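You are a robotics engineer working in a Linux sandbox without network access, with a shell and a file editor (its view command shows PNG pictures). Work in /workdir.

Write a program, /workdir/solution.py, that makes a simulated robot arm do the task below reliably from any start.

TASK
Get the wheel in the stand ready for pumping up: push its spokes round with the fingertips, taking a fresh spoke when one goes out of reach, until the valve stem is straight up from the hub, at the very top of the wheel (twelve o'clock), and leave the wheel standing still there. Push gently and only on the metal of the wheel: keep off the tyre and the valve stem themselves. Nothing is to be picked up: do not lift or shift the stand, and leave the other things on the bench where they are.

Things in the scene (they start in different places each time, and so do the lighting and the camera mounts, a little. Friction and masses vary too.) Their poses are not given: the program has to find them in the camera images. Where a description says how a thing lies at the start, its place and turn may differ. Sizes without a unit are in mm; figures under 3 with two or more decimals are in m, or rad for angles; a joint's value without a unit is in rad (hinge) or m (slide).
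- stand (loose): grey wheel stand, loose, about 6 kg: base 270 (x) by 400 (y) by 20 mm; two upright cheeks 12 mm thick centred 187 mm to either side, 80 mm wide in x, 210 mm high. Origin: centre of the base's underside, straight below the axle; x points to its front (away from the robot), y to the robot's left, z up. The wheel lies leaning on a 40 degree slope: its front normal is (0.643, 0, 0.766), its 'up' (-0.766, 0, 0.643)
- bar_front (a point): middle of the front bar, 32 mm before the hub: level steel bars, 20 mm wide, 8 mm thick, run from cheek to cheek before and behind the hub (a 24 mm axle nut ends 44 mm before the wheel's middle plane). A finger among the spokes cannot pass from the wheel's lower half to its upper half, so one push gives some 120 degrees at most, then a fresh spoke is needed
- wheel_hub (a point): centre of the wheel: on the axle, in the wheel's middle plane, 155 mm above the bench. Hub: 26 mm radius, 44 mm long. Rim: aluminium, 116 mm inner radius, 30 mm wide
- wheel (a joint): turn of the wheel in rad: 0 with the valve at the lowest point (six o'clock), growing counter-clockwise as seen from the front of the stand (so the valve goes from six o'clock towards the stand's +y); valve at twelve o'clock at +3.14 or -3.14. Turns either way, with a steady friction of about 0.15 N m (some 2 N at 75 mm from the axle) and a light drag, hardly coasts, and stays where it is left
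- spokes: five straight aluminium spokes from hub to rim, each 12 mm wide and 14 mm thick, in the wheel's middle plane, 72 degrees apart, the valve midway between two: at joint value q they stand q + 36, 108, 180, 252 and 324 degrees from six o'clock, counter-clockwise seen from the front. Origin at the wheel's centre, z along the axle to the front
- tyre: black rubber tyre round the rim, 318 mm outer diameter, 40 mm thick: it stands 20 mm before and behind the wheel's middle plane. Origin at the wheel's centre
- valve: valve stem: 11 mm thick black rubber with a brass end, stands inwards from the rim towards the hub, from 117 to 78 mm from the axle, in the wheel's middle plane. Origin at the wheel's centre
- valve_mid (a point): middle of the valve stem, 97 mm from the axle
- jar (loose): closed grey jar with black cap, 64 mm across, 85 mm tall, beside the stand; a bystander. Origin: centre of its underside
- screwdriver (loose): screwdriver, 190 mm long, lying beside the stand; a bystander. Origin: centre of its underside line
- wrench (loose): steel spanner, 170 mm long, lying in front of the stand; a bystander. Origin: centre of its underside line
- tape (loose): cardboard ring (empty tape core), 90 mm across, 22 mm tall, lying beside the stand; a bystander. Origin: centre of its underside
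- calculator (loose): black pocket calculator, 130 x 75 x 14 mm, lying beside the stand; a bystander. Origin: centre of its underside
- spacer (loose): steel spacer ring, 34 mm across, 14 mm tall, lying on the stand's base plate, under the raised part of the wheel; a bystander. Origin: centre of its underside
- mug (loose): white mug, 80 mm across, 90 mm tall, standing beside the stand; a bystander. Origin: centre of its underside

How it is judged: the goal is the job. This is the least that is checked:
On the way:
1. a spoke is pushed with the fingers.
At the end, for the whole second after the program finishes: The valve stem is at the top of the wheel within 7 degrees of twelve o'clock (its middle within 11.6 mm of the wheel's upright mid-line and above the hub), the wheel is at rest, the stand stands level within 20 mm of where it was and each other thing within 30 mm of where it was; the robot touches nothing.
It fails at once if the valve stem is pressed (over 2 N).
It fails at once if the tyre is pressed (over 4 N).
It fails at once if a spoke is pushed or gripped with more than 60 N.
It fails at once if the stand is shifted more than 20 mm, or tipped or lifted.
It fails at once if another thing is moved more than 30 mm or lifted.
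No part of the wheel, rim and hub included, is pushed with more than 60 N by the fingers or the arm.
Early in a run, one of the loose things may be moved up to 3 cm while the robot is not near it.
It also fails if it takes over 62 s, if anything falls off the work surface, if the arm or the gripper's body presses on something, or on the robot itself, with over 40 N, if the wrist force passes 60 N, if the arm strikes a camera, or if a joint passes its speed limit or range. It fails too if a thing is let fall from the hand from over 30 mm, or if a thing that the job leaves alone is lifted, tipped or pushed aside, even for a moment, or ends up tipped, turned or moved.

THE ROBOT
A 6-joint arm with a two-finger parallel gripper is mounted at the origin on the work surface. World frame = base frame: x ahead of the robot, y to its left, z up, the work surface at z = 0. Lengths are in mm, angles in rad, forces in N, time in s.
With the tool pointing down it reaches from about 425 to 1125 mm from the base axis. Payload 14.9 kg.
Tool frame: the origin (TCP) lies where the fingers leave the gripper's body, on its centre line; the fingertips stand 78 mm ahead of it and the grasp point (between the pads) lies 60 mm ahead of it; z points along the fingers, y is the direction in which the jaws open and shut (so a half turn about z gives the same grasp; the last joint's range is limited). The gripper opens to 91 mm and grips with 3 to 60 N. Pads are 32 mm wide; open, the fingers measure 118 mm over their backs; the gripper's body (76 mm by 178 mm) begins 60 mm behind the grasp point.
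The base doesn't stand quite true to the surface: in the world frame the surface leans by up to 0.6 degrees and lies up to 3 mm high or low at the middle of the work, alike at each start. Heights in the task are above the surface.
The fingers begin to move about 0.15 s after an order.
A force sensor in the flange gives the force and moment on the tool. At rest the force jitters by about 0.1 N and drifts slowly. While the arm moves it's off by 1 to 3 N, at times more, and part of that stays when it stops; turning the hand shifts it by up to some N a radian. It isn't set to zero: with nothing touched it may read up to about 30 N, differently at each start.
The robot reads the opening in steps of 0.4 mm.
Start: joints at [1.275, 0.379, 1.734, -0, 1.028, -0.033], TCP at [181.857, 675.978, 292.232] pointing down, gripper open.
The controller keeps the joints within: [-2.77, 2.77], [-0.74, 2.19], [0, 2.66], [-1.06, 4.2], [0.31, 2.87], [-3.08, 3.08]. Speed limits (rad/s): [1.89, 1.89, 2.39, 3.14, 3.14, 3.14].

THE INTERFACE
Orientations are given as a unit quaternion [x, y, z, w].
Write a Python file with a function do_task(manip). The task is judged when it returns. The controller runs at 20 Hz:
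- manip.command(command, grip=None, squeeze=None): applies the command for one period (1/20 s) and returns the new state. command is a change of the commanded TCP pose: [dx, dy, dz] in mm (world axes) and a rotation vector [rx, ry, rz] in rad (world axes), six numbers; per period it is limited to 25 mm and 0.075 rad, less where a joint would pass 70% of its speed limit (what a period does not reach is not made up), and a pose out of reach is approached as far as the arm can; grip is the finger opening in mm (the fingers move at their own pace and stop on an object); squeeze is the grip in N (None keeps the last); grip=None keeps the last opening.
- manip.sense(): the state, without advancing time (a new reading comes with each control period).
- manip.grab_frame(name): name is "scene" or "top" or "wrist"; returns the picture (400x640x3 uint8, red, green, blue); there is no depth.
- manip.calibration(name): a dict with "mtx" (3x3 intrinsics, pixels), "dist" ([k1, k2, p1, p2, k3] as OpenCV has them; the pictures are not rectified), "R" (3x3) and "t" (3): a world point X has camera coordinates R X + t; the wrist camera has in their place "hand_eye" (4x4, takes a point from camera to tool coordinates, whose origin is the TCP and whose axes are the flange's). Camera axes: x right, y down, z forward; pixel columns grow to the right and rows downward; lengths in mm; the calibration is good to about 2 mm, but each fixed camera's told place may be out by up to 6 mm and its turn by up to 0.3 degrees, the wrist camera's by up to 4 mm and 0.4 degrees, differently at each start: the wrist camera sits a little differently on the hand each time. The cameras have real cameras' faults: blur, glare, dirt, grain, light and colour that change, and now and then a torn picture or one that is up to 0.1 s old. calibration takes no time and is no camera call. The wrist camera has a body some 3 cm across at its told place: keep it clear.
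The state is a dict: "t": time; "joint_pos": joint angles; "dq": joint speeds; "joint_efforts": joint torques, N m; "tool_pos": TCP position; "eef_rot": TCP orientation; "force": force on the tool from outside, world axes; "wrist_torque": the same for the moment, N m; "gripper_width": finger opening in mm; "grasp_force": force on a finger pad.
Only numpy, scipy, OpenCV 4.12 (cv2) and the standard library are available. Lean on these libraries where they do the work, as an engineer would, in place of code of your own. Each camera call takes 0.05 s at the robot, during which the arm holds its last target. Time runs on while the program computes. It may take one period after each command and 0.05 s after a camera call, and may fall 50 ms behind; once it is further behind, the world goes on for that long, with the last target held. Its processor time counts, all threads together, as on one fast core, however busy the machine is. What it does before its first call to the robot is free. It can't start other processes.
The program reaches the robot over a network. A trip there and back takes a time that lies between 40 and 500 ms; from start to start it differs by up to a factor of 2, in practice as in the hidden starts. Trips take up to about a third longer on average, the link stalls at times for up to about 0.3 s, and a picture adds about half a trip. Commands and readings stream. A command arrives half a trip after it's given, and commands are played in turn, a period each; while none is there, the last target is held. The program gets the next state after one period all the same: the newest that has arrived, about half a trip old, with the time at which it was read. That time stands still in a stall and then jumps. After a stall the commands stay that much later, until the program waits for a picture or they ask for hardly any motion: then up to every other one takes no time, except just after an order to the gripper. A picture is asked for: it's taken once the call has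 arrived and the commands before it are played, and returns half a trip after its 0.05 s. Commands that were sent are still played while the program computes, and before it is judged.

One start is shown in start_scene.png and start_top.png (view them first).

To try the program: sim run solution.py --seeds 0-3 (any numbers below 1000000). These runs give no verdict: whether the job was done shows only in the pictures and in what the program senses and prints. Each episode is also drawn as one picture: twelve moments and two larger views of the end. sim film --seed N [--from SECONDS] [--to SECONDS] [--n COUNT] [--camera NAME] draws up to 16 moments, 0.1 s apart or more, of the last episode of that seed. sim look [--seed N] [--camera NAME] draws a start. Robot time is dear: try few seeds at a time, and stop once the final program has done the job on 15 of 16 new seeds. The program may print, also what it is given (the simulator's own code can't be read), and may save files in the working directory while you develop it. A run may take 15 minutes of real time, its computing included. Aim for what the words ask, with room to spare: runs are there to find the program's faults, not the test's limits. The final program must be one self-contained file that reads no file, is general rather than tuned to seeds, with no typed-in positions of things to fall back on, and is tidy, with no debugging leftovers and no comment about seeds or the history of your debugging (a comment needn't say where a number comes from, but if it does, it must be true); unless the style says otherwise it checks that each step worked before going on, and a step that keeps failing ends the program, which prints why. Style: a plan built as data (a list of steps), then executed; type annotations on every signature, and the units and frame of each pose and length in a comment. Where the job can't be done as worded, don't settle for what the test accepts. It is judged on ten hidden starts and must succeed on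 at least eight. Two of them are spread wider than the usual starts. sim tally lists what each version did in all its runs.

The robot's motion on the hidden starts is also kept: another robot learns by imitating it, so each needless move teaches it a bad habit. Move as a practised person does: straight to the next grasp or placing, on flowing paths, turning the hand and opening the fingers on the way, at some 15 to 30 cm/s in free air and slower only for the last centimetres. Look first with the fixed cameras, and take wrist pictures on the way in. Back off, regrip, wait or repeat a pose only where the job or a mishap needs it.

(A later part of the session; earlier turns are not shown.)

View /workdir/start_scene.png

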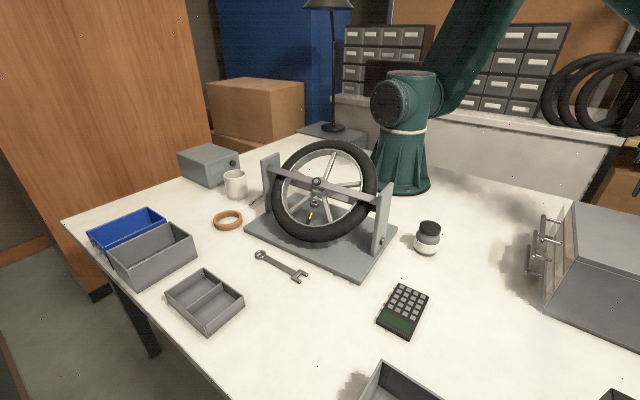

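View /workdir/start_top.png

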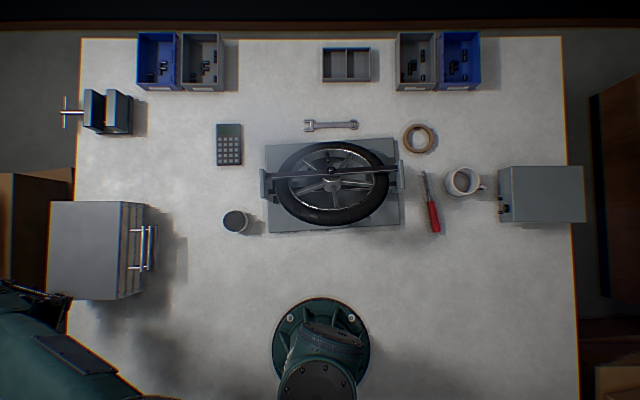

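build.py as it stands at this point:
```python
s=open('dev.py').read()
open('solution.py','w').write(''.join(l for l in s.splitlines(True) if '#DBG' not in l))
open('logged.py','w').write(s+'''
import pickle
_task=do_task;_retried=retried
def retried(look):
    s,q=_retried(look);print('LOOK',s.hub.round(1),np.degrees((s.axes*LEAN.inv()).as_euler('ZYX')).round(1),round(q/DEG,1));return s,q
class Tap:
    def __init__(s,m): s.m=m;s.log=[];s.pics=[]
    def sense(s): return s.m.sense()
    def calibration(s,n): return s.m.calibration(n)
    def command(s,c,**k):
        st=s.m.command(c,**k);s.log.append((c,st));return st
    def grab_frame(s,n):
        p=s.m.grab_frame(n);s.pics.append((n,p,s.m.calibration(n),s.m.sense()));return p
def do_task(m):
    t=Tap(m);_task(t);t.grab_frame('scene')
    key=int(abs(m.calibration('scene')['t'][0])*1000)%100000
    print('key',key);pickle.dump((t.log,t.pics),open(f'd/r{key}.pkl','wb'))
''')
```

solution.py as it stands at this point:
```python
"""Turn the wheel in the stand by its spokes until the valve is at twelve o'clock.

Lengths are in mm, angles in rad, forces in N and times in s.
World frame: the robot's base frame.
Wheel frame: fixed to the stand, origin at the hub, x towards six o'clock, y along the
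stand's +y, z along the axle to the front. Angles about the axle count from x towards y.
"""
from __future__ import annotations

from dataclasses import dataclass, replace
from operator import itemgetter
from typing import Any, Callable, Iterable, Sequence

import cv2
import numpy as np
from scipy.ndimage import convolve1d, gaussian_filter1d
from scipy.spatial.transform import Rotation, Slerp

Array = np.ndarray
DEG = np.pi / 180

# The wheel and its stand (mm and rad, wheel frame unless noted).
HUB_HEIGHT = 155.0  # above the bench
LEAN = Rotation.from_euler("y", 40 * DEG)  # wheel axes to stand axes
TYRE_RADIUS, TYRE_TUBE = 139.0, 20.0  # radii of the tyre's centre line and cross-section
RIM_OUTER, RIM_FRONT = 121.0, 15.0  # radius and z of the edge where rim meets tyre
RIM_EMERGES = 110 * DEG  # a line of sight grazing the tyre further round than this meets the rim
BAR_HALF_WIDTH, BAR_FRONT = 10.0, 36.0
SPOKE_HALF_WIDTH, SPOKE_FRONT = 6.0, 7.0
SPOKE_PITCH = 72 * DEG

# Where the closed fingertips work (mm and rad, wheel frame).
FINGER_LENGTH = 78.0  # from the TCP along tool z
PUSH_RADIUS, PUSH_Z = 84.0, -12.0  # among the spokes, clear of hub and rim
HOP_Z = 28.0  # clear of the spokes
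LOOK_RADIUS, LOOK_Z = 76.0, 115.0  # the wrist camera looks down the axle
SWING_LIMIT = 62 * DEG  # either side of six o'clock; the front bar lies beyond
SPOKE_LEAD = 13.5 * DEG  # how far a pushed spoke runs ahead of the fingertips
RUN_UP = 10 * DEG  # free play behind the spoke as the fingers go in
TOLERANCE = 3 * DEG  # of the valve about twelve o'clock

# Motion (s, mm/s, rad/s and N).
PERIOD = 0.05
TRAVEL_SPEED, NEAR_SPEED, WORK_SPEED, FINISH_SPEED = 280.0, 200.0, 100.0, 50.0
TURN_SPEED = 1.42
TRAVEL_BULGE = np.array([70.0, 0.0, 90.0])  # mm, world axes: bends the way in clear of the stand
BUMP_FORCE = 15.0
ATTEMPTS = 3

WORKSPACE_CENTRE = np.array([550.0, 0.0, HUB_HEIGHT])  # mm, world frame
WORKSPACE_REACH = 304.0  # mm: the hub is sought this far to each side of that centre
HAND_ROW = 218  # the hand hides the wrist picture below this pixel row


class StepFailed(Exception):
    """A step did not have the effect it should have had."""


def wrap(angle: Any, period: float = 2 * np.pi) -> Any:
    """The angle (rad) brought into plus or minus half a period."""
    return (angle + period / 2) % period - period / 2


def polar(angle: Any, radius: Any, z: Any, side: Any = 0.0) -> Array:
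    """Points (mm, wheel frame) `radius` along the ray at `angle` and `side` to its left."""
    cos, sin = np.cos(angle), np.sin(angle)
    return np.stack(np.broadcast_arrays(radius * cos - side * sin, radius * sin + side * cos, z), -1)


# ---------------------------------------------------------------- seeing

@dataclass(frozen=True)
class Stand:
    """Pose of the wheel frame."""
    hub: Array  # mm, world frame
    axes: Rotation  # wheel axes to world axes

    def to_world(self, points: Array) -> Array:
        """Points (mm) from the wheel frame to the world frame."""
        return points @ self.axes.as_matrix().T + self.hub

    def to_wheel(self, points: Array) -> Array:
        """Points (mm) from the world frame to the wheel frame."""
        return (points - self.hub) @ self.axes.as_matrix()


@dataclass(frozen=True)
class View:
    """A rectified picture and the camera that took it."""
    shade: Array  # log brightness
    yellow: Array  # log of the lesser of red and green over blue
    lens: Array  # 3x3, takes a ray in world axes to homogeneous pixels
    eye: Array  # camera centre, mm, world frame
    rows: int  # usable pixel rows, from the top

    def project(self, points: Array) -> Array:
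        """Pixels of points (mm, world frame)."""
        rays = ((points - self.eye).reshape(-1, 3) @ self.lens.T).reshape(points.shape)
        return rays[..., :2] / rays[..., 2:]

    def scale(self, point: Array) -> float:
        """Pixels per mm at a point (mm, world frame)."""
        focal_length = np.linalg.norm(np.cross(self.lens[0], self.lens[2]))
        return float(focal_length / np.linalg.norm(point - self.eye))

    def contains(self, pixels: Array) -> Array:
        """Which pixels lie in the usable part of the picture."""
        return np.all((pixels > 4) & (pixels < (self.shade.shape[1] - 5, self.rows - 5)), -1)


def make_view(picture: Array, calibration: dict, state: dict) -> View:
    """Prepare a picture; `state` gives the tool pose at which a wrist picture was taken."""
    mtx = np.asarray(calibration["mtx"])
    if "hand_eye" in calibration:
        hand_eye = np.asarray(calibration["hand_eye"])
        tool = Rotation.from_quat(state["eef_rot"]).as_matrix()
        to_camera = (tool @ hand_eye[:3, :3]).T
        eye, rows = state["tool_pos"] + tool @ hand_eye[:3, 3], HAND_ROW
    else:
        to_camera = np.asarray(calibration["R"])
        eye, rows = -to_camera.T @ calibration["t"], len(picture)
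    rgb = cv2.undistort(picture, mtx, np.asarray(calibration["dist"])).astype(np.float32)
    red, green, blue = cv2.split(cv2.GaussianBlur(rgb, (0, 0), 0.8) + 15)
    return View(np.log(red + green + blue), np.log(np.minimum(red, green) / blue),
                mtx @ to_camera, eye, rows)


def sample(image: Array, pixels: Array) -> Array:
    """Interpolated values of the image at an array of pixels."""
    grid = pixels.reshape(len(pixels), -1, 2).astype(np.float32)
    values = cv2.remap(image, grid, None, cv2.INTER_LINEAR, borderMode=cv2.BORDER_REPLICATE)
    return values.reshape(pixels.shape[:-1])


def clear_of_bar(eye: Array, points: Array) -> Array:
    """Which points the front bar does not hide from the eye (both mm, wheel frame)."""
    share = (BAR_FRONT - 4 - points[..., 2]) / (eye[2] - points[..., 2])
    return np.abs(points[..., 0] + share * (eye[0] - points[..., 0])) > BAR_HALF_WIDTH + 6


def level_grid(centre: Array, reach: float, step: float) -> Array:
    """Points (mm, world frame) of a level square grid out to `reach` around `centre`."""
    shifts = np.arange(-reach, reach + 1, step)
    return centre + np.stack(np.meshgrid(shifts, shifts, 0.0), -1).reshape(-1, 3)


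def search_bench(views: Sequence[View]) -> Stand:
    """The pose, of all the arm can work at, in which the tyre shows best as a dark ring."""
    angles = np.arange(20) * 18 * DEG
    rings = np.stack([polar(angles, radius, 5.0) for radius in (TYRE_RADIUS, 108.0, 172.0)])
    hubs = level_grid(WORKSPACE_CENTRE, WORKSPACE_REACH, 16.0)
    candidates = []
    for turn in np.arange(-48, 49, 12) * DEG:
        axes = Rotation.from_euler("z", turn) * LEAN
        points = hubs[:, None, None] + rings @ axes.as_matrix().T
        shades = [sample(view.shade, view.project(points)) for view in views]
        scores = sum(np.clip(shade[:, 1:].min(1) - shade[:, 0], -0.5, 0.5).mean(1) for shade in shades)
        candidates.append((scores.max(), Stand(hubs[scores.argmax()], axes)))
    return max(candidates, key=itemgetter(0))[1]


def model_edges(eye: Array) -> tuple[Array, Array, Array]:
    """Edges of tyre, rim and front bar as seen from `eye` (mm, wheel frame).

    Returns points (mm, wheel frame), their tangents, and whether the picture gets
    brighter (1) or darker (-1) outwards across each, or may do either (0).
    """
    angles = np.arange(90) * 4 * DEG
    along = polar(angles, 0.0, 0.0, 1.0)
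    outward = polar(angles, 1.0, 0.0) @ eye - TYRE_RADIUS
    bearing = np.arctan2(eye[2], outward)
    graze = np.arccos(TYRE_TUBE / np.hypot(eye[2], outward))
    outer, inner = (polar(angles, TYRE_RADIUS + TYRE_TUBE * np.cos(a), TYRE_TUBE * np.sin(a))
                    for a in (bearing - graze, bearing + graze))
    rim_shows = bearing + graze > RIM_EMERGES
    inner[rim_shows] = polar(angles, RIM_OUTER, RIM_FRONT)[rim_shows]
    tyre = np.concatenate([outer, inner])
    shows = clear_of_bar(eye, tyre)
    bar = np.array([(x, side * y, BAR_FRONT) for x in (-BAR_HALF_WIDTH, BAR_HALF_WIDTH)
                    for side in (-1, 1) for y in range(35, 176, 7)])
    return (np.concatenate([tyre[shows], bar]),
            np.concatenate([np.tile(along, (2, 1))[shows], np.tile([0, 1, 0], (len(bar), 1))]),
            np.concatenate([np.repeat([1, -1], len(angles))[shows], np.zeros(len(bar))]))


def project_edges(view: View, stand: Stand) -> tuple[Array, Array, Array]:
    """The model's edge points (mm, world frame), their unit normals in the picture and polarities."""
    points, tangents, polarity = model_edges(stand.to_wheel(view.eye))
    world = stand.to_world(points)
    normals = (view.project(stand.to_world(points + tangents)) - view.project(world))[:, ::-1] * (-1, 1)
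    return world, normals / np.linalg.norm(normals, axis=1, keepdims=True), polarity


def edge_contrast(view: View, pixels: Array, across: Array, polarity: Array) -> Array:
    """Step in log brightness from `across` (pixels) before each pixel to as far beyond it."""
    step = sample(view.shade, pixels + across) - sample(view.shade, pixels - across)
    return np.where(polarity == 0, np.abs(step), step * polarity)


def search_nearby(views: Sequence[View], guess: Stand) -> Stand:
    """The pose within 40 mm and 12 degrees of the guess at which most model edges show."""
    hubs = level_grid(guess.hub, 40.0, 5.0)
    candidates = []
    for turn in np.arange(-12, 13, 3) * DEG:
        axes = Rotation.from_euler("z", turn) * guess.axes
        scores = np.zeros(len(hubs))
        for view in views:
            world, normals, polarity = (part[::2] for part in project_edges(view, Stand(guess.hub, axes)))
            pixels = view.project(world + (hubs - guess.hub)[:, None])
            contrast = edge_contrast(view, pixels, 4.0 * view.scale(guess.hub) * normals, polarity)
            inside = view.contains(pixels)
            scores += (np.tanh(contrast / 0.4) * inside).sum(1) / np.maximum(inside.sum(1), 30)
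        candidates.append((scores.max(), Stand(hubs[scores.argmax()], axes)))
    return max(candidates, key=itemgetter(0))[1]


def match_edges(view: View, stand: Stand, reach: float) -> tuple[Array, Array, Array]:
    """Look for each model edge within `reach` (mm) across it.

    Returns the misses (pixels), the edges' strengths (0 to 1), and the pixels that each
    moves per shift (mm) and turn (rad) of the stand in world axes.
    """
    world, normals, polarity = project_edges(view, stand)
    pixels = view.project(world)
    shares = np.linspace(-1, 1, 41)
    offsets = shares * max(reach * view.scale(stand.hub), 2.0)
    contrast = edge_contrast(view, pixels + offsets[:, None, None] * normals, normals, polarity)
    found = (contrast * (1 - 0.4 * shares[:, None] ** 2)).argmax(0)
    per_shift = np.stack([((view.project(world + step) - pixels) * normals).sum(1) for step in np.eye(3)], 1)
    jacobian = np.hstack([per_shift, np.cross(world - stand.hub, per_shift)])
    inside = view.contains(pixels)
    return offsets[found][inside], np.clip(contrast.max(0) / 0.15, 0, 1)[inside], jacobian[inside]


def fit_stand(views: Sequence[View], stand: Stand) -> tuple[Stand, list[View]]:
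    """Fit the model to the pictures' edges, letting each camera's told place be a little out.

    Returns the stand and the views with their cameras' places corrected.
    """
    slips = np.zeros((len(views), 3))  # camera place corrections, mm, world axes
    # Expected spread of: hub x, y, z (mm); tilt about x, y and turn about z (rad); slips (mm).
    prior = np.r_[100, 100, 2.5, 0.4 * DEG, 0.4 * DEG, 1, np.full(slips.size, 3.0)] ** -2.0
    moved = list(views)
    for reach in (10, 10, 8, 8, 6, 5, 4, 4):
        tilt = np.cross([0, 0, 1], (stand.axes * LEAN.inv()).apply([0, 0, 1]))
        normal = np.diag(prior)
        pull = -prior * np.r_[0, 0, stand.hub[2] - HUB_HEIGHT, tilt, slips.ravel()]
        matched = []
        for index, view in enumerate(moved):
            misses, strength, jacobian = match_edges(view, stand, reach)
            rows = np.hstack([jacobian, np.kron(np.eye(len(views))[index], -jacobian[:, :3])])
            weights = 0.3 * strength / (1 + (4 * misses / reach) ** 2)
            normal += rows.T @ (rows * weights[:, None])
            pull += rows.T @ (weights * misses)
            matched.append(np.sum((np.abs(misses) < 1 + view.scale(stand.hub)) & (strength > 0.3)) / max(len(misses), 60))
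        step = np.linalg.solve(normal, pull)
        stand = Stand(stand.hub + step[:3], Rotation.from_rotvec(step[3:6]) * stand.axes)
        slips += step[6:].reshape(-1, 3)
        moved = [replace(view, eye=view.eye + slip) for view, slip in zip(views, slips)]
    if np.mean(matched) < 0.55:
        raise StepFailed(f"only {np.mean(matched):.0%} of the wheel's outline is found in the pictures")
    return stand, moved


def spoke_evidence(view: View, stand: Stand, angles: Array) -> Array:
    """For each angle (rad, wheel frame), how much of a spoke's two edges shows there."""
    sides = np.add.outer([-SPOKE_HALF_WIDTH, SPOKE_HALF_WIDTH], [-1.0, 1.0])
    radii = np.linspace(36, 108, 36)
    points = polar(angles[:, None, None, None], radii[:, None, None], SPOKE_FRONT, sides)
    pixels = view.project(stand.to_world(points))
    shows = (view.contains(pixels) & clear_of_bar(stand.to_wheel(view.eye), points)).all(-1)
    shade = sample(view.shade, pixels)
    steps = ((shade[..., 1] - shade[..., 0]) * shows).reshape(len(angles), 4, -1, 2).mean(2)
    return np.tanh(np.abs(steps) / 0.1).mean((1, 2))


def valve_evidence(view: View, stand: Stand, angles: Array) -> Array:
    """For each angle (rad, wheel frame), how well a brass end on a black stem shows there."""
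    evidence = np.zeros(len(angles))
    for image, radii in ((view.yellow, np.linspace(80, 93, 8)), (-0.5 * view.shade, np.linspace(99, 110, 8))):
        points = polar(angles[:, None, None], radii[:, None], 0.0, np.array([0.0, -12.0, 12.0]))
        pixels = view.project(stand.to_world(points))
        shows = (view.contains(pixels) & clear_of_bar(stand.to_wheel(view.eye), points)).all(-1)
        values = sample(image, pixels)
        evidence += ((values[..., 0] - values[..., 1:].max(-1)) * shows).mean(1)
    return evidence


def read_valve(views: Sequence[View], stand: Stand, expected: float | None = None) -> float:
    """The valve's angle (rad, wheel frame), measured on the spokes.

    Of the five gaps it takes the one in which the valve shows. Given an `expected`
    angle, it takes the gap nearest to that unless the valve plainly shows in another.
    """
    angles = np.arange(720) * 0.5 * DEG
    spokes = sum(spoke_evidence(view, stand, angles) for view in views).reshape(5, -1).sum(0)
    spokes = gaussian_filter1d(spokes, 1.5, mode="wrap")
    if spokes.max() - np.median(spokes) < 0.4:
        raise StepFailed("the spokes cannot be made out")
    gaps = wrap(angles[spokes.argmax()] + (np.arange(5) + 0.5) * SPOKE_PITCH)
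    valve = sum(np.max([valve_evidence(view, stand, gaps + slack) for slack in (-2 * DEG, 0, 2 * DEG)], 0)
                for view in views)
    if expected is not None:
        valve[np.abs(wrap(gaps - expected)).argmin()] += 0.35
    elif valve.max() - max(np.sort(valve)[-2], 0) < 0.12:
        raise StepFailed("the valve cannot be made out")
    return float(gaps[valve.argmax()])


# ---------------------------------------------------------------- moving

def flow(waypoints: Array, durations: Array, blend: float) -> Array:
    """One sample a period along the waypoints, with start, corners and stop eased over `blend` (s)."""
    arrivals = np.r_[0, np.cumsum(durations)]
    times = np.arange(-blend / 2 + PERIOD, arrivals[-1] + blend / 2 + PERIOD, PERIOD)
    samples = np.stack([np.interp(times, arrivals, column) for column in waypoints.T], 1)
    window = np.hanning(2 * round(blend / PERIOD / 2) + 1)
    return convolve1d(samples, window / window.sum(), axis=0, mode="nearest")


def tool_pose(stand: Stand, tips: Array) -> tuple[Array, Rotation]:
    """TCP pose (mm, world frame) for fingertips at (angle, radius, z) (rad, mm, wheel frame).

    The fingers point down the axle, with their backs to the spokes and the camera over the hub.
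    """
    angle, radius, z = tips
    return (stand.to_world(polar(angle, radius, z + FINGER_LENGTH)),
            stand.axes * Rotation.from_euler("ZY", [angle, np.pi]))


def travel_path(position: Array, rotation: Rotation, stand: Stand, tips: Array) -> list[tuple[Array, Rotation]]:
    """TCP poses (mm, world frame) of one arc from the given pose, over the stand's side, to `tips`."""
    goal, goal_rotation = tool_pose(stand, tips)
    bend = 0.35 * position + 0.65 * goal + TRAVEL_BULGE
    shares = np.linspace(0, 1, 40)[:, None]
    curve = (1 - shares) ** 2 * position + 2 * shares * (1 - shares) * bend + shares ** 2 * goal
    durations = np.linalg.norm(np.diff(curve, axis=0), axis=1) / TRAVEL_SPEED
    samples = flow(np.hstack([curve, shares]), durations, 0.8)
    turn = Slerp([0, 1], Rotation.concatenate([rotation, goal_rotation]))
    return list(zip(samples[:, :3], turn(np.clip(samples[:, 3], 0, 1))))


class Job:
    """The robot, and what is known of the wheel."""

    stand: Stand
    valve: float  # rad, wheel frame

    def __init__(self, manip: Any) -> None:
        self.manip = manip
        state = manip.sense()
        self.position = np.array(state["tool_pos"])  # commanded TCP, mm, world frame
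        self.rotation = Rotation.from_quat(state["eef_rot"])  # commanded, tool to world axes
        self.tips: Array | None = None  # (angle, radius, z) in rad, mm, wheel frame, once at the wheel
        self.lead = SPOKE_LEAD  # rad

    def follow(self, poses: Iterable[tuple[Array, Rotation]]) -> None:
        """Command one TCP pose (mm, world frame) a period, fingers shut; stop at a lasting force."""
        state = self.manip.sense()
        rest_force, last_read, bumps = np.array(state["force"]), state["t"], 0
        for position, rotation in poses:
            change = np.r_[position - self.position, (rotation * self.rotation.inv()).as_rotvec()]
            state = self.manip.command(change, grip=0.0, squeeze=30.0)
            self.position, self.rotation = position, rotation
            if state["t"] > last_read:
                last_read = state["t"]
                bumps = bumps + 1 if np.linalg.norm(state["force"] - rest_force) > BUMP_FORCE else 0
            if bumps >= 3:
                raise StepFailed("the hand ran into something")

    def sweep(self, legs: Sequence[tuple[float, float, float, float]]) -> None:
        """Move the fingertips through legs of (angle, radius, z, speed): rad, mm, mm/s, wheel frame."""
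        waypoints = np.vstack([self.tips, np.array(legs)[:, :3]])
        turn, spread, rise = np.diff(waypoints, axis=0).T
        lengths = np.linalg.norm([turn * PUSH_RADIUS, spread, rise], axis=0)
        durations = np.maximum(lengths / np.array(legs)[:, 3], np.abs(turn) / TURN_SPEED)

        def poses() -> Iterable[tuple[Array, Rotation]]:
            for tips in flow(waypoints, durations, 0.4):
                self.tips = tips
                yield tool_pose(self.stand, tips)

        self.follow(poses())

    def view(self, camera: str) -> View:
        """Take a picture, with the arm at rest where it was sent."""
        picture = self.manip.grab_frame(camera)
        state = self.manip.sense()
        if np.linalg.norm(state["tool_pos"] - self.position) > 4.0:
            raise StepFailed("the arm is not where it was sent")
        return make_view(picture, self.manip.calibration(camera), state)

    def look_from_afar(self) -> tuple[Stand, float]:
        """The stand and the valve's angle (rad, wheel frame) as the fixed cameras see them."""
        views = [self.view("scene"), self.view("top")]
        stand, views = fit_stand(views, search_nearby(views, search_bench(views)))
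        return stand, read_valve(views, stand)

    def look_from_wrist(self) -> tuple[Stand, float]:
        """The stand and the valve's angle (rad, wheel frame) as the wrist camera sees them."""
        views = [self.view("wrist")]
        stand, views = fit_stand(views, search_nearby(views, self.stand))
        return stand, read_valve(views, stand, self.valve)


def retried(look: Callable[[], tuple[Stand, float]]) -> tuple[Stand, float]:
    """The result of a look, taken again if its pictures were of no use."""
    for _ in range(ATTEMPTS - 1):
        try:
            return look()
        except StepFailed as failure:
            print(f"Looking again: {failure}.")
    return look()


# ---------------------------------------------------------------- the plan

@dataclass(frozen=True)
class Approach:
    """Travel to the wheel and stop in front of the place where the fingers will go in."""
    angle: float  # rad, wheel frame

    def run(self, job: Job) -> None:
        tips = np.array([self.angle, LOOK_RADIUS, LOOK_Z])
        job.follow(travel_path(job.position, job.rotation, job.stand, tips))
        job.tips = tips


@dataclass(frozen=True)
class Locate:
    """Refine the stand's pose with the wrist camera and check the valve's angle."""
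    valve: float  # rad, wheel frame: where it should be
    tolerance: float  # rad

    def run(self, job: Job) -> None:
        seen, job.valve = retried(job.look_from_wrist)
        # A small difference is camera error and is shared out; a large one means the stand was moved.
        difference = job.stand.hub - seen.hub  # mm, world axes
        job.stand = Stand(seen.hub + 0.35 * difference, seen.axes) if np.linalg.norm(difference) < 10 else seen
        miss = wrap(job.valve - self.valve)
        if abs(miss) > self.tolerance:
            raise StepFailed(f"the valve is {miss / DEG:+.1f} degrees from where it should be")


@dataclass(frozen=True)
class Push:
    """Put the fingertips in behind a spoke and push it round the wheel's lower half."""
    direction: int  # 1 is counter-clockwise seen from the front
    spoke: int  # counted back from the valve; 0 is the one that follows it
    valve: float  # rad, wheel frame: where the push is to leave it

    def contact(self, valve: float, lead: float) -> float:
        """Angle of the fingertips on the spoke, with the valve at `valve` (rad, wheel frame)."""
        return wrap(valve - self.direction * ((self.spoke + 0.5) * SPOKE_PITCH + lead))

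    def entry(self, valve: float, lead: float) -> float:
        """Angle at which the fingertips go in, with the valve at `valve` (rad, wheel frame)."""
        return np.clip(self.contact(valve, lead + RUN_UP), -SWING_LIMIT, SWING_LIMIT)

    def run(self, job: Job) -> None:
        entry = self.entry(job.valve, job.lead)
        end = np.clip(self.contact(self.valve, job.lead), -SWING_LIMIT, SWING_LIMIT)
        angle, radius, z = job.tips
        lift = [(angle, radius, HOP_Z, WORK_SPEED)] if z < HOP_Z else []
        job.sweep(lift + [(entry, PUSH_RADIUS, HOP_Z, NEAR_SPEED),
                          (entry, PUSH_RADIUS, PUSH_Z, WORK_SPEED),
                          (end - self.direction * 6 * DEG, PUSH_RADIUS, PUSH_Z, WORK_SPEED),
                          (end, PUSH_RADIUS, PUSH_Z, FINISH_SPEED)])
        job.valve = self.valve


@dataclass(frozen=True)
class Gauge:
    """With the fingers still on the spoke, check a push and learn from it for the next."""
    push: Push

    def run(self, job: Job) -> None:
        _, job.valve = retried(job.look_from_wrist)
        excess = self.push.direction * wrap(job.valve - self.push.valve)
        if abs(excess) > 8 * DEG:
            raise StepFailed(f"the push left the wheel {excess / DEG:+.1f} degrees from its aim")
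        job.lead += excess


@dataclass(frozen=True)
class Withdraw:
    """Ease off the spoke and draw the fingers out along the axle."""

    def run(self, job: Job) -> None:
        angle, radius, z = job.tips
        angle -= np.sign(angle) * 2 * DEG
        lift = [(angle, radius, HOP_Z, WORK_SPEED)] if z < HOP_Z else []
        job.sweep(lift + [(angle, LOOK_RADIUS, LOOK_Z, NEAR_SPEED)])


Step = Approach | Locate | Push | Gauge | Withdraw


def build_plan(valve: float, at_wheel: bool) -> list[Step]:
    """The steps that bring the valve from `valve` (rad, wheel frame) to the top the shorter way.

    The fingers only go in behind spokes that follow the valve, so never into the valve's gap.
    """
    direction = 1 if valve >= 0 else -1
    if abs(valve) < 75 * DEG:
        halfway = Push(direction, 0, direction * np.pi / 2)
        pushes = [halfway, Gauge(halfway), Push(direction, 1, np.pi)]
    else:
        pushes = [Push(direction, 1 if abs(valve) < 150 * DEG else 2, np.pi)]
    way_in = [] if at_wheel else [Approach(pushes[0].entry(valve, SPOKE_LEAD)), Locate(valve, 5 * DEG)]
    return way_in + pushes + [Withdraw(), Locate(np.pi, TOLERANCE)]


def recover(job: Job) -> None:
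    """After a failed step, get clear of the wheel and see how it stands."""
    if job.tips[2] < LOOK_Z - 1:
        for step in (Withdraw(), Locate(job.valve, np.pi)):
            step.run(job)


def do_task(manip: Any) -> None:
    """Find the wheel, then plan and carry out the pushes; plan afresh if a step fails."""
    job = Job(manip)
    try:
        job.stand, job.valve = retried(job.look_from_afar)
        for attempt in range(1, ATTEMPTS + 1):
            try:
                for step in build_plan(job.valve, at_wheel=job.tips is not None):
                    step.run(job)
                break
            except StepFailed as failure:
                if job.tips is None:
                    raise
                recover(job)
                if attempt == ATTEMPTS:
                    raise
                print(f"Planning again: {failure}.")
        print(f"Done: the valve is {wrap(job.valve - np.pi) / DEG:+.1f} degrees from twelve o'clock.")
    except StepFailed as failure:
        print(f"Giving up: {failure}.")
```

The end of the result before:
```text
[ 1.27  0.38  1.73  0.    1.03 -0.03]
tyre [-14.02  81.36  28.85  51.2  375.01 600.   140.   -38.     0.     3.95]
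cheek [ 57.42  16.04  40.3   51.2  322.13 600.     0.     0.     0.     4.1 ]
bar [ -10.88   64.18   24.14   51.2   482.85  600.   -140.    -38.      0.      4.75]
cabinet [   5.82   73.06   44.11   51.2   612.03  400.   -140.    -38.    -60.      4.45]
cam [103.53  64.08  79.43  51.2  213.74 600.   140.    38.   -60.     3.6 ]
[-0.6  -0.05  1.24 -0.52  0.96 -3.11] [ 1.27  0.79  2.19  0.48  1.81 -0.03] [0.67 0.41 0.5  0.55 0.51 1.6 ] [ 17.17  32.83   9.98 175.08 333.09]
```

```bash
cd /workdir; for v in "0.35 0.65 110 150" "0.25 0.75 90 140" "0.2 0.8 90 160" "0.2 0.8 120 130" "0.15 0.85 80 150"; do set -- $v; echo $v; sed -i -E "s/bend = [0-9.]+ \* position \+ [0-9.]+ \* goal/bend = $1 * position + $2 * goal/; s/TRAVEL_BULGE = np.array\(\[[^]]*\]/TRAVEL_BULGE = np.array([$3.0, 0.0, $4.0]/" dev.py; python3 build.py; python3 t5.py | tail -6; done
```

```text
0.35 0.65 110 150
tyre [ 11.44  99.86  52.79  51.2  357.97 600.   140.   -38.     0.     4.  ]
cheek [  46.6    42.67   52.4    51.2   567.84  400.   -140.    -38.      0.      4.45]
bar [  21.04   62.2    45.07   51.2   463.96  600.   -140.    -38.      0.      4.8 ]
cabinet [  37.59   85.65   63.42   51.2   592.81  400.   -140.    -38.    -60.      4.5 ]
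cam [103.53  95.85  79.43  51.2  212.34 600.   140.    38.   -60.     3.65]
[-0.6  -0.06  1.24 -0.52  0.99 -3.11] [ 1.27  0.79  2.17  0.48  1.81 -0.03] [0.65 0.41 0.43 0.53 0.51 1.57] [ 17.17  32.83   9.98 175.08 333.09]
0.25 0.75 90 140
tyre [  7.76 103.15  54.28  51.2  362.82 600.   140.   -38.     0.     4.  ]
cheek [ 83.29  43.08  67.68  51.2  312.93 600.     0.     0.     0.     4.15]
bar [  17.56   65.55   47.44   51.2   474.29  600.   -140.    -38.      0.      4.75]
cabinet [  33.86   86.82   66.5    51.2   605.89  400.   -140.    -38.    -60.      4.5 ]
cam [103.53  88.95  79.43  51.2  211.93 600.   140.    38.   -60.     3.65]
[-0.6  -0.08  1.24 -0.52  0.99 -3.11] [ 1.27  0.79  2.17  0.48  1.81 -0.03] [0.66 0.43 0.45 0.56 0.51 1.68] [ 17.17  32.83   9.98 175.08 333.09]
0.2 0.8 90 160
tyre [ 16.32 107.48  65.71  51.2  360.29 600.   140.   -38.     0.     4.  ]
cheek [  52.71   53.67   65.13   51.2   581.48  400.   -140.    -38.      0.      4.5 ]
bar [  28.15   71.67   58.72   51.2   475.17  600.   -140.    -38.      0.      4.8 ]
cabinet [  44.3    93.24   77.52   51.2   608.07  400.   -140.    -38.    -60.      4.5 ]
cam [103.53  97.25  79.43  51.2  209.4  600.   140.    38.   -60.     3.65]
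[-0.6  -0.09  1.24 -0.52  0.99 -3.11] [ 1.27  0.79  2.17  0.48  1.81 -0.03] [0.66 0.44 0.44 0.57 0.51 1.69] [ 17.17  32.83   9.98 175.08 333.09]
0.2 0.8 120 130
tyre [  7.33  90.6   54.44  51.2  351.31 600.   140.   -38.     0.     4.  ]
cheek [  47.92   37.82   54.8    51.2   568.6   400.   -140.    -38.      0.      4.5 ]
bar [  22.14   53.85   49.39   51.2   463.48  600.   -140.    -38.      0.      4.8 ]
cabinet [  37.08   72.77   68.51   51.2   594.69  400.   -140.    -38.    -60.      4.5 ]
cam [103.53  90.11  79.43  51.2  207.94 600.   140.    38.   -60.     3.65]
[-0.6  -0.05  1.24 -0.52  0.98 -3.11] [ 1.27  0.79  2.17  0.48  1.81 -0.03] [0.64 0.41 0.44 0.58 0.51 1.75] [ 17.17  32.83   9.98 175.08 333.09]
0.15 0.85 80 150
tyre [  9.6  107.95  63.23  51.2  363.28 600.   140.   -38.     0.     4.  ]
cheek [ 88.46  49.34  73.07  51.2  316.02 600.     0.     0.     0.     4.15]
bar [  23.6    71.36   57.9    51.2   480.72  600.   -140.    -38.      0.      4.8 ]
cabinet [  39.43   91.82   77.31   51.2   614.88  400.   -140.    -38.    -60.      4.5 ]
cam [103.53  90.7   79.43  51.2  209.31 600.   140.    38.   -60.     3.65]
[-0.6  -0.1   1.24 -0.52  0.99 -3.11] [ 1.27  0.79  2.18  0.48  1.81 -0.03] [0.66 0.45 0.46 0.58 0.51 1.75] [ 17.17  32.83   9.98 175.08 333.09]
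```

```bash
cd /workdir; sed -i -E "s/bend = .*TRAVEL_BULGE/bend = goal + stand.axes.apply(TRAVEL_BULGE)/; s/# mm, world axes: bends the way in clear of the stand/# mm, wheel axes: the way in arrives from here, over the cheek/" dev.py
for v in "-40 280 130" "-60 300 110" "-50 280 150"; do set -- $v; echo $v; sed -i -E "s/TRAVEL_BULGE = np.array\(\[[^]]*\]/TRAVEL_BULGE = np.array([$1.0, $2.0, $3.0]/" dev.py; python3 build.py; python3 t5.py | tail -6; done; grep -n BULGE dev.py
```

```text
-40 280 130
tyre [ 31.86  73.61  73.04  51.2  297.54 600.   140.   -38.   -60.     4.2 ]
cheek [  71.18   30.61   53.92   51.2   380.24  600.   -140.    -38.      0.      5.  ]
bar [  71.18   30.61   53.92   51.2   380.24  600.   -140.    -38.      0.      5.  ]
cabinet [  72.21   52.43   72.8    51.2   527.19  400.   -140.    -38.    -60.      4.7 ]
cam [103.53  68.42  79.43  51.2  186.65 600.   140.     0.    60.     3.75]
[-0.6   0.04  1.23 -0.52  0.99 -3.11] [ 1.27  0.79  2.17  0.48  1.81 -0.03] [0.57 0.36 0.37 0.52 0.53 1.77] [ 17.17  32.83   9.98 175.08 333.09]
-60 300 110
tyre [ 33.73  68.94  70.43  51.2  293.32 600.   140.   -38.   -60.     4.2 ]
cheek [  70.05   28.13   52.15   51.2   374.63  600.   -140.    -38.      0.      5.  ]
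bar [  70.05   28.13   52.15   51.2   374.63  600.   -140.    -38.      0.      5.  ]
cabinet [  69.43   50.62   70.38   51.2   524.85  400.   -140.    -38.    -60.      4.65]
cam [103.4   62.51  79.43  51.2  191.77 600.   140.     0.    60.     3.7 ]
[-0.6   0.02  1.24 -0.52  0.99 -3.11] [ 1.27  0.79  2.17  0.48  1.81 -0.03] [0.56 0.38 0.38 0.51 0.53 1.84] [ 17.17  32.83   9.98 175.08 333.09]
-50 280 150
tyre [ 41.69  81.15  79.43  51.2  295.95 600.   140.   -38.   -60.     4.25]
cheek [  79.92   41.08   64.75   51.2   378.93  600.   -140.    -38.      0.      5.05]
bar [  79.92   41.08   64.75   51.2   378.93  600.   -140.    -38.      0.      5.05]
cabinet [  81.77   63.14   79.43   51.2   525.87  400.   -140.    -38.    -60.      4.7 ]
cam [103.53  76.04  79.43  51.2  183.2  600.   140.     0.    60.     3.75]
[-0.6   0.03  1.22 -0.52  1.   -3.11] [ 1.27  0.79  2.17  0.48  1.81 -0.03] [0.56 0.36 0.37 0.51 0.54 1.73] [ 17.17  32.83   9.98 175.08 333.09]
46:TRAVEL_BULGE = np.array([-50.0, 280.0, 150.0])  # mm, wheel axes: the way in arrives from here, over the cheek
337:    bend = goal + stand.axes.apply(TRAVEL_BULGE)
```

```bash
cd /workdir; python3 build.py; sim run logged.py --seeds 0-1
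```

```text
seed 0: ran (15.64 s, 0.24 s of it while the program computed)
  peaks (forces smoothed over 0.04 s; joint_speed as a share of its limit): {'wrist_N': 6.3, 'joint_speed': 0.43}
  printed:
    matched [0.96 0.92] [[3.8, 0.8, -1.5], [-3.8, -0.8, 1.0]]
    spokes 3.14 1.69
    valve [-0.01 -0.05 -0.02 -0.06  1.19]
    LOOK [490.7 -65.7 155.3] [-0.2  0.1  0.3] 32.5
    matched [0.75] [[-0.0, 0.0, 1.8]]
    spokes 1.12 0.24
    valve [ 0.    0.   -0.   -0.    0.41]
    LOOK [492.7 -67.7 153.8] [ 0.1 -0.   0. ] 32.5
    matched [0.38] [[-0.0, -0.0, 1.2]]
    Looking again: only 38% of the wheel's outline is found in the pictures.
    matched [0.37] [[0.0, 0.0, 1.2]]
    Looking again: only 37% of the wheel's outline is found in the pictures.
    matched [0.37] [[-0.0, -0.0, 1.2]]
    matched [0.83] [[-0.0, -0.0, 1.7]]
    spokes 1.03 0.19
    valve [ 0.   -0.1   0.   -0.04 -0.  ]
    LOOK [491.6 -64.6 153.8] [0.1 0.  0.1] 89.5
    Planning again: only 37% of the wheel's outline is found in the pictures.
    matched [0.77] [[-0.0, 0.0, 1.7]]
    spokes 1.35 0.4
    valve [-0.01 -0.    0.33  0.    0.01]
    LOOK [491.5 -63.8 153.8] [-0.6  0.  -0.1] -179.0
    Done: the valve is +1.0 degrees from twelve o'clock.
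    key 14922
seed 1: ran (14.91 s, 0.33 s of it while the program computed)
  peaks (forces smoothed over 0.04 s; joint_speed as a share of its limit): {'wrist_N': 16.37, 'joint_speed': 0.43}
  printed:
    matched [0.98 0.94] [[-2.9, 5.5, 2.6], [2.9, -5.5, 2.1]]
    spokes 2.19 1.18
    valve [-0.03 -0.15  0.04 -0.03  1.39]
    LOOK [529.    5.8 151.7] [11.1  0.2  0.3] -19.5
    matched [0.92] [[-0.0, -0.0, 2.2]]
    spokes 1.7 0.38
    valve [-0.   -0.07  0.    0.    0.45]
    LOOK [535.2   2.8 153.5] [11.2 -0.  -0.1] -18.5
    matched [0.4] [[0.0, -0.0, 5.7]]
    Looking again: only 40% of the wheel's outline is found in the pictures.
    matched [0.37] [[0.0, 0.0, 5.7]]
    Looking again: only 37% of the wheel's outline is found in the pictures.
    matched [0.38] [[-0.0, 0.0, 5.6]]
    matched [0.96] [[-0.0, -0.0, 1.7]]
    spokes 1.51 0.34
    valve [-0.03  0.    0.    0.    0.  ]
    LOOK [ 5.315e+02 -5.000e-01  1.538e+02] [11.3  0.1  0.1] -90.0
    Planning again: only 38% of the wheel's outline is found in the pictures.
    matched [0.95] [[-0.0, -0.0, 1.1]]
    spokes 1.56 0.29
    valve [ 0.    0.3  -0.02 -0.   -0.06]
    LOOK [ 5.310e+02 -3.000e-01  1.543e+02] [11.3  0.2  0.1] 178.5
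    Done: the valve is -1.5 degrees from twelve o'clock.
    key 93076
seed 0 drawn, picture: /workdir/pics/film_6_0.png
seed 1 drawn, picture: /workdir/pics/film_6_1.png
2 run
```

```bash
cd /workdir; cat > t6.py <<'E'
from dev import *
import pickle
rows=[]
for k in (14922,93076):
    log,pics=pickle.load(open(f'd/r{k}.pkl','rb'))
    V=[make_view(*p[1:]) for p in pics]
    s,_=fit_stand(V[:2],search_nearby(V[:2],search_bench(V[:2])));s,_=fit_stand([V[6]],s)
    row=[]
    for i in(2,3,7):
        im=cv2.undistort(pics[i][1],pics[i][2]['mtx'],pics[i][2]['dist'])[...,::-1].copy()
        for p in V[i].project(project_edges(V[i],s)[0]): cv2.circle(im,(round(p[0]),round(p[1])),1,(0,0,255),-1)
        row.append(im)
    rows.append(cv2.hconcat(row))
cv2.imwrite('z.png',cv2.vconcat(rows))
E
python3 t6.py >/dev/null
```

View /workdir/z.png

View /workdir/pics/film_6_1.png

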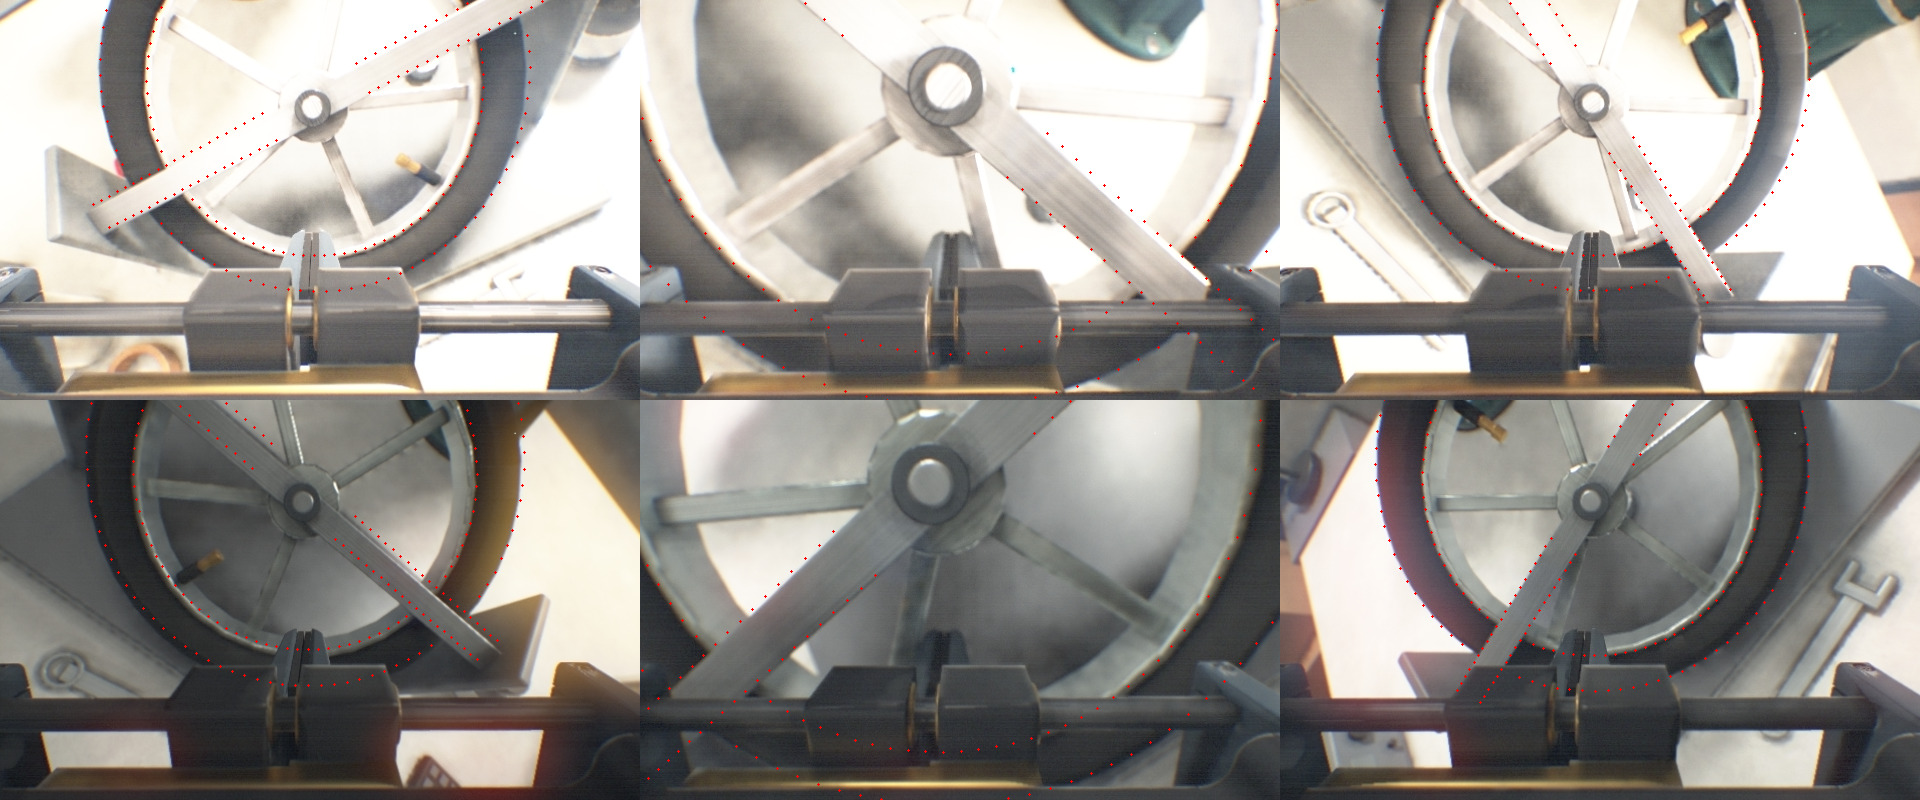

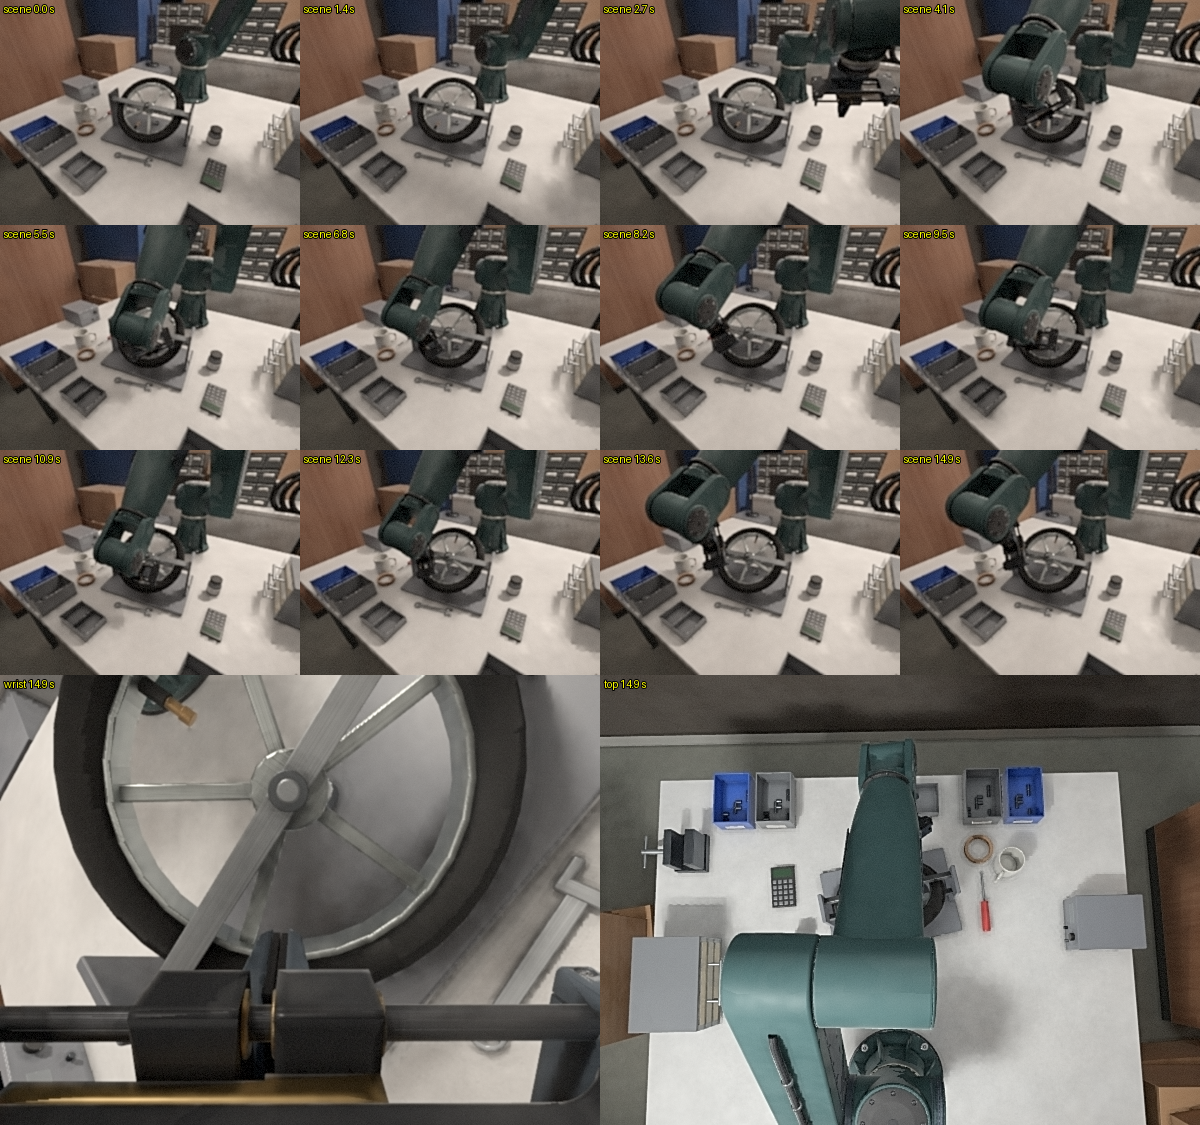

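```bash
cd /workdir; python3 - <<'E'
s=open('dev.py').read()
a=s.index("    return (np.concatenate([tyre[shows], bar]),");b=s.index("def project_edges")
s=s[:a]+'''    nut = polar(angles[::3], NUT_RADIUS, NUT_FRONT)
    return (np.concatenate([tyre[shows], nut, bar]),
            np.concatenate([np.tile(along, (2, 1))[shows], along[::3], np.tile([0, 1, 0], (len(bar), 1))]),
            np.concatenate([np.repeat([1, -1], len(angles))[shows], np.ones(len(nut)), np.zeros(len(bar))]))


'''+s[b:]
s=s.replace("Edges of tyre, rim and front bar","Edges of tyre, rim, axle nut and front bar")
s=s.replace("SPOKE_HALF_WIDTH, SPOKE_FRONT =","NUT_RADIUS, NUT_FRONT = 12.0, 44.0\nSPOKE_HALF_WIDTH, SPOKE_FRONT =",1)
s=s.replace("max(len(misses), 60)","max(len(misses), 40)")
s=s.replace('''        stand, views = fit_stand(views, search_nearby(views, self.stand))
''','''        # From among the spokes too little of the wheel is in view for a search.
        guess = search_nearby(views, self.stand) if self.tips[2] > HOP_Z else self.stand
        stand, views = fit_stand(views, guess)
''')
s=s.replace("seen.hub + 0.35 * difference","seen.hub + difference / 2").replace("argmin()] += 0.35","argmin()] += 0.25")
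open('dev.py','w').write(s)
E
cat > t7.py <<'E'
from dev import *
import pickle,glob
np.set_printoptions(precision=2,suppress=True,linewidth=160)
def show(s): return s.hub,np.degrees((s.axes*LEAN.inv()).as_euler('ZYX'))
for f in sorted(glob.glob('d/r*.pkl')):
    log,pics=pickle.load(open(f,'rb'));print(f)
    V=[make_view(*p[1:]) for p in pics]
    s,v=fit_stand(V[:2],search_nearby(V[:2],search_bench(V[:2])));q=read_valve(v,s)
    for i,e in((2,q),(3,np.sign(q)*1.57),(4,np.sign(q)*1.57),(6,np.sign(q)*1.57),(7,np.pi)):
        w,v=fit_stand([V[i]],s if i in(3,4) else search_nearby([V[i]],s));print('==',i,show(w),read_valve(v,w,e)/DEG)
    F=np.array([x['force'] for c,x in log]);T=[x['t'] for c,x in log]
    print([(round(t,1),round(float(f),1)) for t,f in zip(T,np.linalg.norm(F-F[0],axis=1))][::4])
E
python3 t7.py
```

```text
d/r14922.pkl
matched [0.96 0.92] [[3.7, 0.8, -1.5], [-3.7, -0.8, 1.0]]
spokes 3.15 1.7
valve [-0.02 -0.05 -0.02 -0.06  1.17]
matched [0.75] [[0.0, 0.0, 1.9]]
spokes 1.09 0.24
valve [ 0.    0.   -0.   -0.    0.41]
== 2 (array([492.73, -67.74, 153.7 ]), array([0.15, 0.08, 0.01])) 32.500000000000014
matched [0.96] [[-0.0, 0.0, 1.3]]
spokes 0.57 0.17
valve [ 0.    0.    0.   -0.02  0.  ]
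== 3 (array([492.34, -64.07, 154.07]), array([-1.03, -0.1 , -0.24])) 90.99999999999999
matched [0.96] [[0.0, 0.0, 1.4]]
spokes 0.55 0.16
valve [ 0.    0.    0.   -0.02  0.  ]
== 4 (array([492.28, -64.01, 154.02]), array([-1.02, -0.09, -0.22])) 90.99999999999999
matched [0.83] [[-0.0, -0.0, 1.8]]
spokes 1.06 0.19
valve [ 0.   -0.1   0.   -0.04 -0.  ]
== 6 (array([491.99, -64.63, 153.72]), array([-0.22,  0.23,  0.14])) 90.0
matched [0.81] [[-0.0, -0.0, 1.7]]
spokes 1.33 0.4
valve [-0.01 -0.    0.33  0.    0.01]
== 7 (array([491.62, -64.  , 153.83]), array([-0.73,  0.11,  0.02])) -179.0
[(0.5, 0.0), (0.7, 1.3), (0.9, 3.8), (1.1, 4.0), (1.3, 2.0), (1.5, 1.4), (1.7, 1.0), (1.9, 0.5), (2.1, 0.7), (2.3, 2.2), (2.5, 1.0), (2.7, 1.4), (2.9, 0.9), (3.1, 2.8), (3.3, 1.0), (3.5, 2.2), (3.7, 0.7), (3.9, 2.1), (4.1, 2.2), (4.3, 2.5), (4.5, 2.4), (4.7, 0.8), (5.1, 1.7), (5.3, 2.2), (5.5, 7.4), (5.7, 1.4), (5.9, 1.2), (6.1, 1.4), (6.3, 7.7), (6.5, 7.1), (6.7, 5.0), (6.9, 5.6), (7.1, 6.0), (7.8, 5.2), (8.0, 7.0), (8.2, 6.7), (8.4, 6.8), (8.6, 6.0), (8.8, 5.2), (9.0, 6.2), (9.4, 6.9), (9.6, 5.5), (9.8, 3.7), (10.0, 3.8), (10.2, 3.2), (10.4, 2.5), (10.6, 4.2), (10.8, 3.0), (11.0, 3.5), (11.2, 5.9), (11.4, 6.7), (11.6, 8.9), (11.8, 9.0), (12.0, 9.1), (12.2, 8.6), (12.4, 8.2), (12.6, 7.9), (12.8, 7.7), (13.0, 8.5), (13.2, 7.5), (13.4, 9.1), (13.6, 8.3), (13.8, 8.1)]
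d/r93076.pkl
matched [0.99 0.91] [[-2.9, 5.5, 2.5], [2.9, -5.5, 2.2]]
spokes 2.2 1.19
valve [-0.03 -0.15  0.04 -0.03  1.38]
matched [0.87] [[-0.0, -0.0, 2.4]]
spokes 1.78 0.38
valve [-0.   -0.06  0.    0.    0.44]
== 2 (array([535.42,   3.06, 153.35]), array([11.17,  0.08, -0.15])) -19.00000000000004
matched [0.94] [[-0.0, -0.0, 0.7]]
spokes 1.09 0.4
valve [-0.02  0.    0.    0.    0.  ]
== 3 (array([532.88,  -0.02, 154.52]), array([11.77, -0.08,  0.12])) -90.0
matched [0.96] [[-0.0, -0.0, 0.7]]
spokes 1.12 0.37
valve [-0.02  0.    0.    0.    0.  ]
== 4 (array([532.94,  -0.01, 154.55]), array([11.72, -0.03,  0.13])) -90.0
matched [0.94] [[0.0, -0.0, 1.7]]
spokes 1.5 0.34
valve [-0.03  0.    0.    0.    0.  ]
== 6 (array([531.52,  -0.52, 153.79]), array([11.24,  0.14,  0.14])) -90.0
matched [0.93] [[-0.0, 0.0, 1.0]]
spokes 1.55 0.29
valve [ 0.    0.29 -0.02 -0.   -0.06]
== 7 (array([531.1 ,  -0.3 , 154.27]), array([11.26,  0.21,  0.11])) 178.5
[(0.4, 0.0), (0.6, 0.7), (0.8, 0.3), (1.0, 0.8), (1.2, 2.2), (1.4, 2.2), (1.6, 3.7), (1.8, 3.1), (2.0, 2.3), (2.2, 4.7), (2.4, 2.4), (2.6, 3.1), (2.8, 2.9), (3.0, 4.0), (3.2, 7.5), (3.4, 6.1), (3.6, 7.5), (3.8, 6.3), (4.0, 6.8), (4.4, 9.0), (4.6, 7.5), (4.8, 6.8), (5.0, 5.9), (5.2, 8.0), (5.4, 7.4), (5.6, 9.2), (5.8, 8.2), (6.0, 6.5), (6.2, 9.2), (6.4, 8.5), (6.6, 5.5), (6.8, 4.6), (7.4, 2.6), (7.6, 2.2), (7.8, 0.6), (8.0, 1.2), (8.2, 3.5), (8.4, 2.1), (8.8, 2.4), (9.0, 2.2), (9.2, 3.9), (9.4, 3.7), (9.6, 5.9), (9.8, 4.9), (10.0, 6.9), (10.2, 6.9), (10.4, 6.2), (10.6, 8.1), (10.8, 9.5), (11.0, 6.6), (11.2, 6.7), (11.4, 6.4), (11.6, 6.1), (11.8, 4.1), (12.0, 2.4), (12.2, 1.6), (12.4, 1.7), (12.6, 0.3), (12.8, 1.3), (13.0, 1.1), (13.2, 0.2)]
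```

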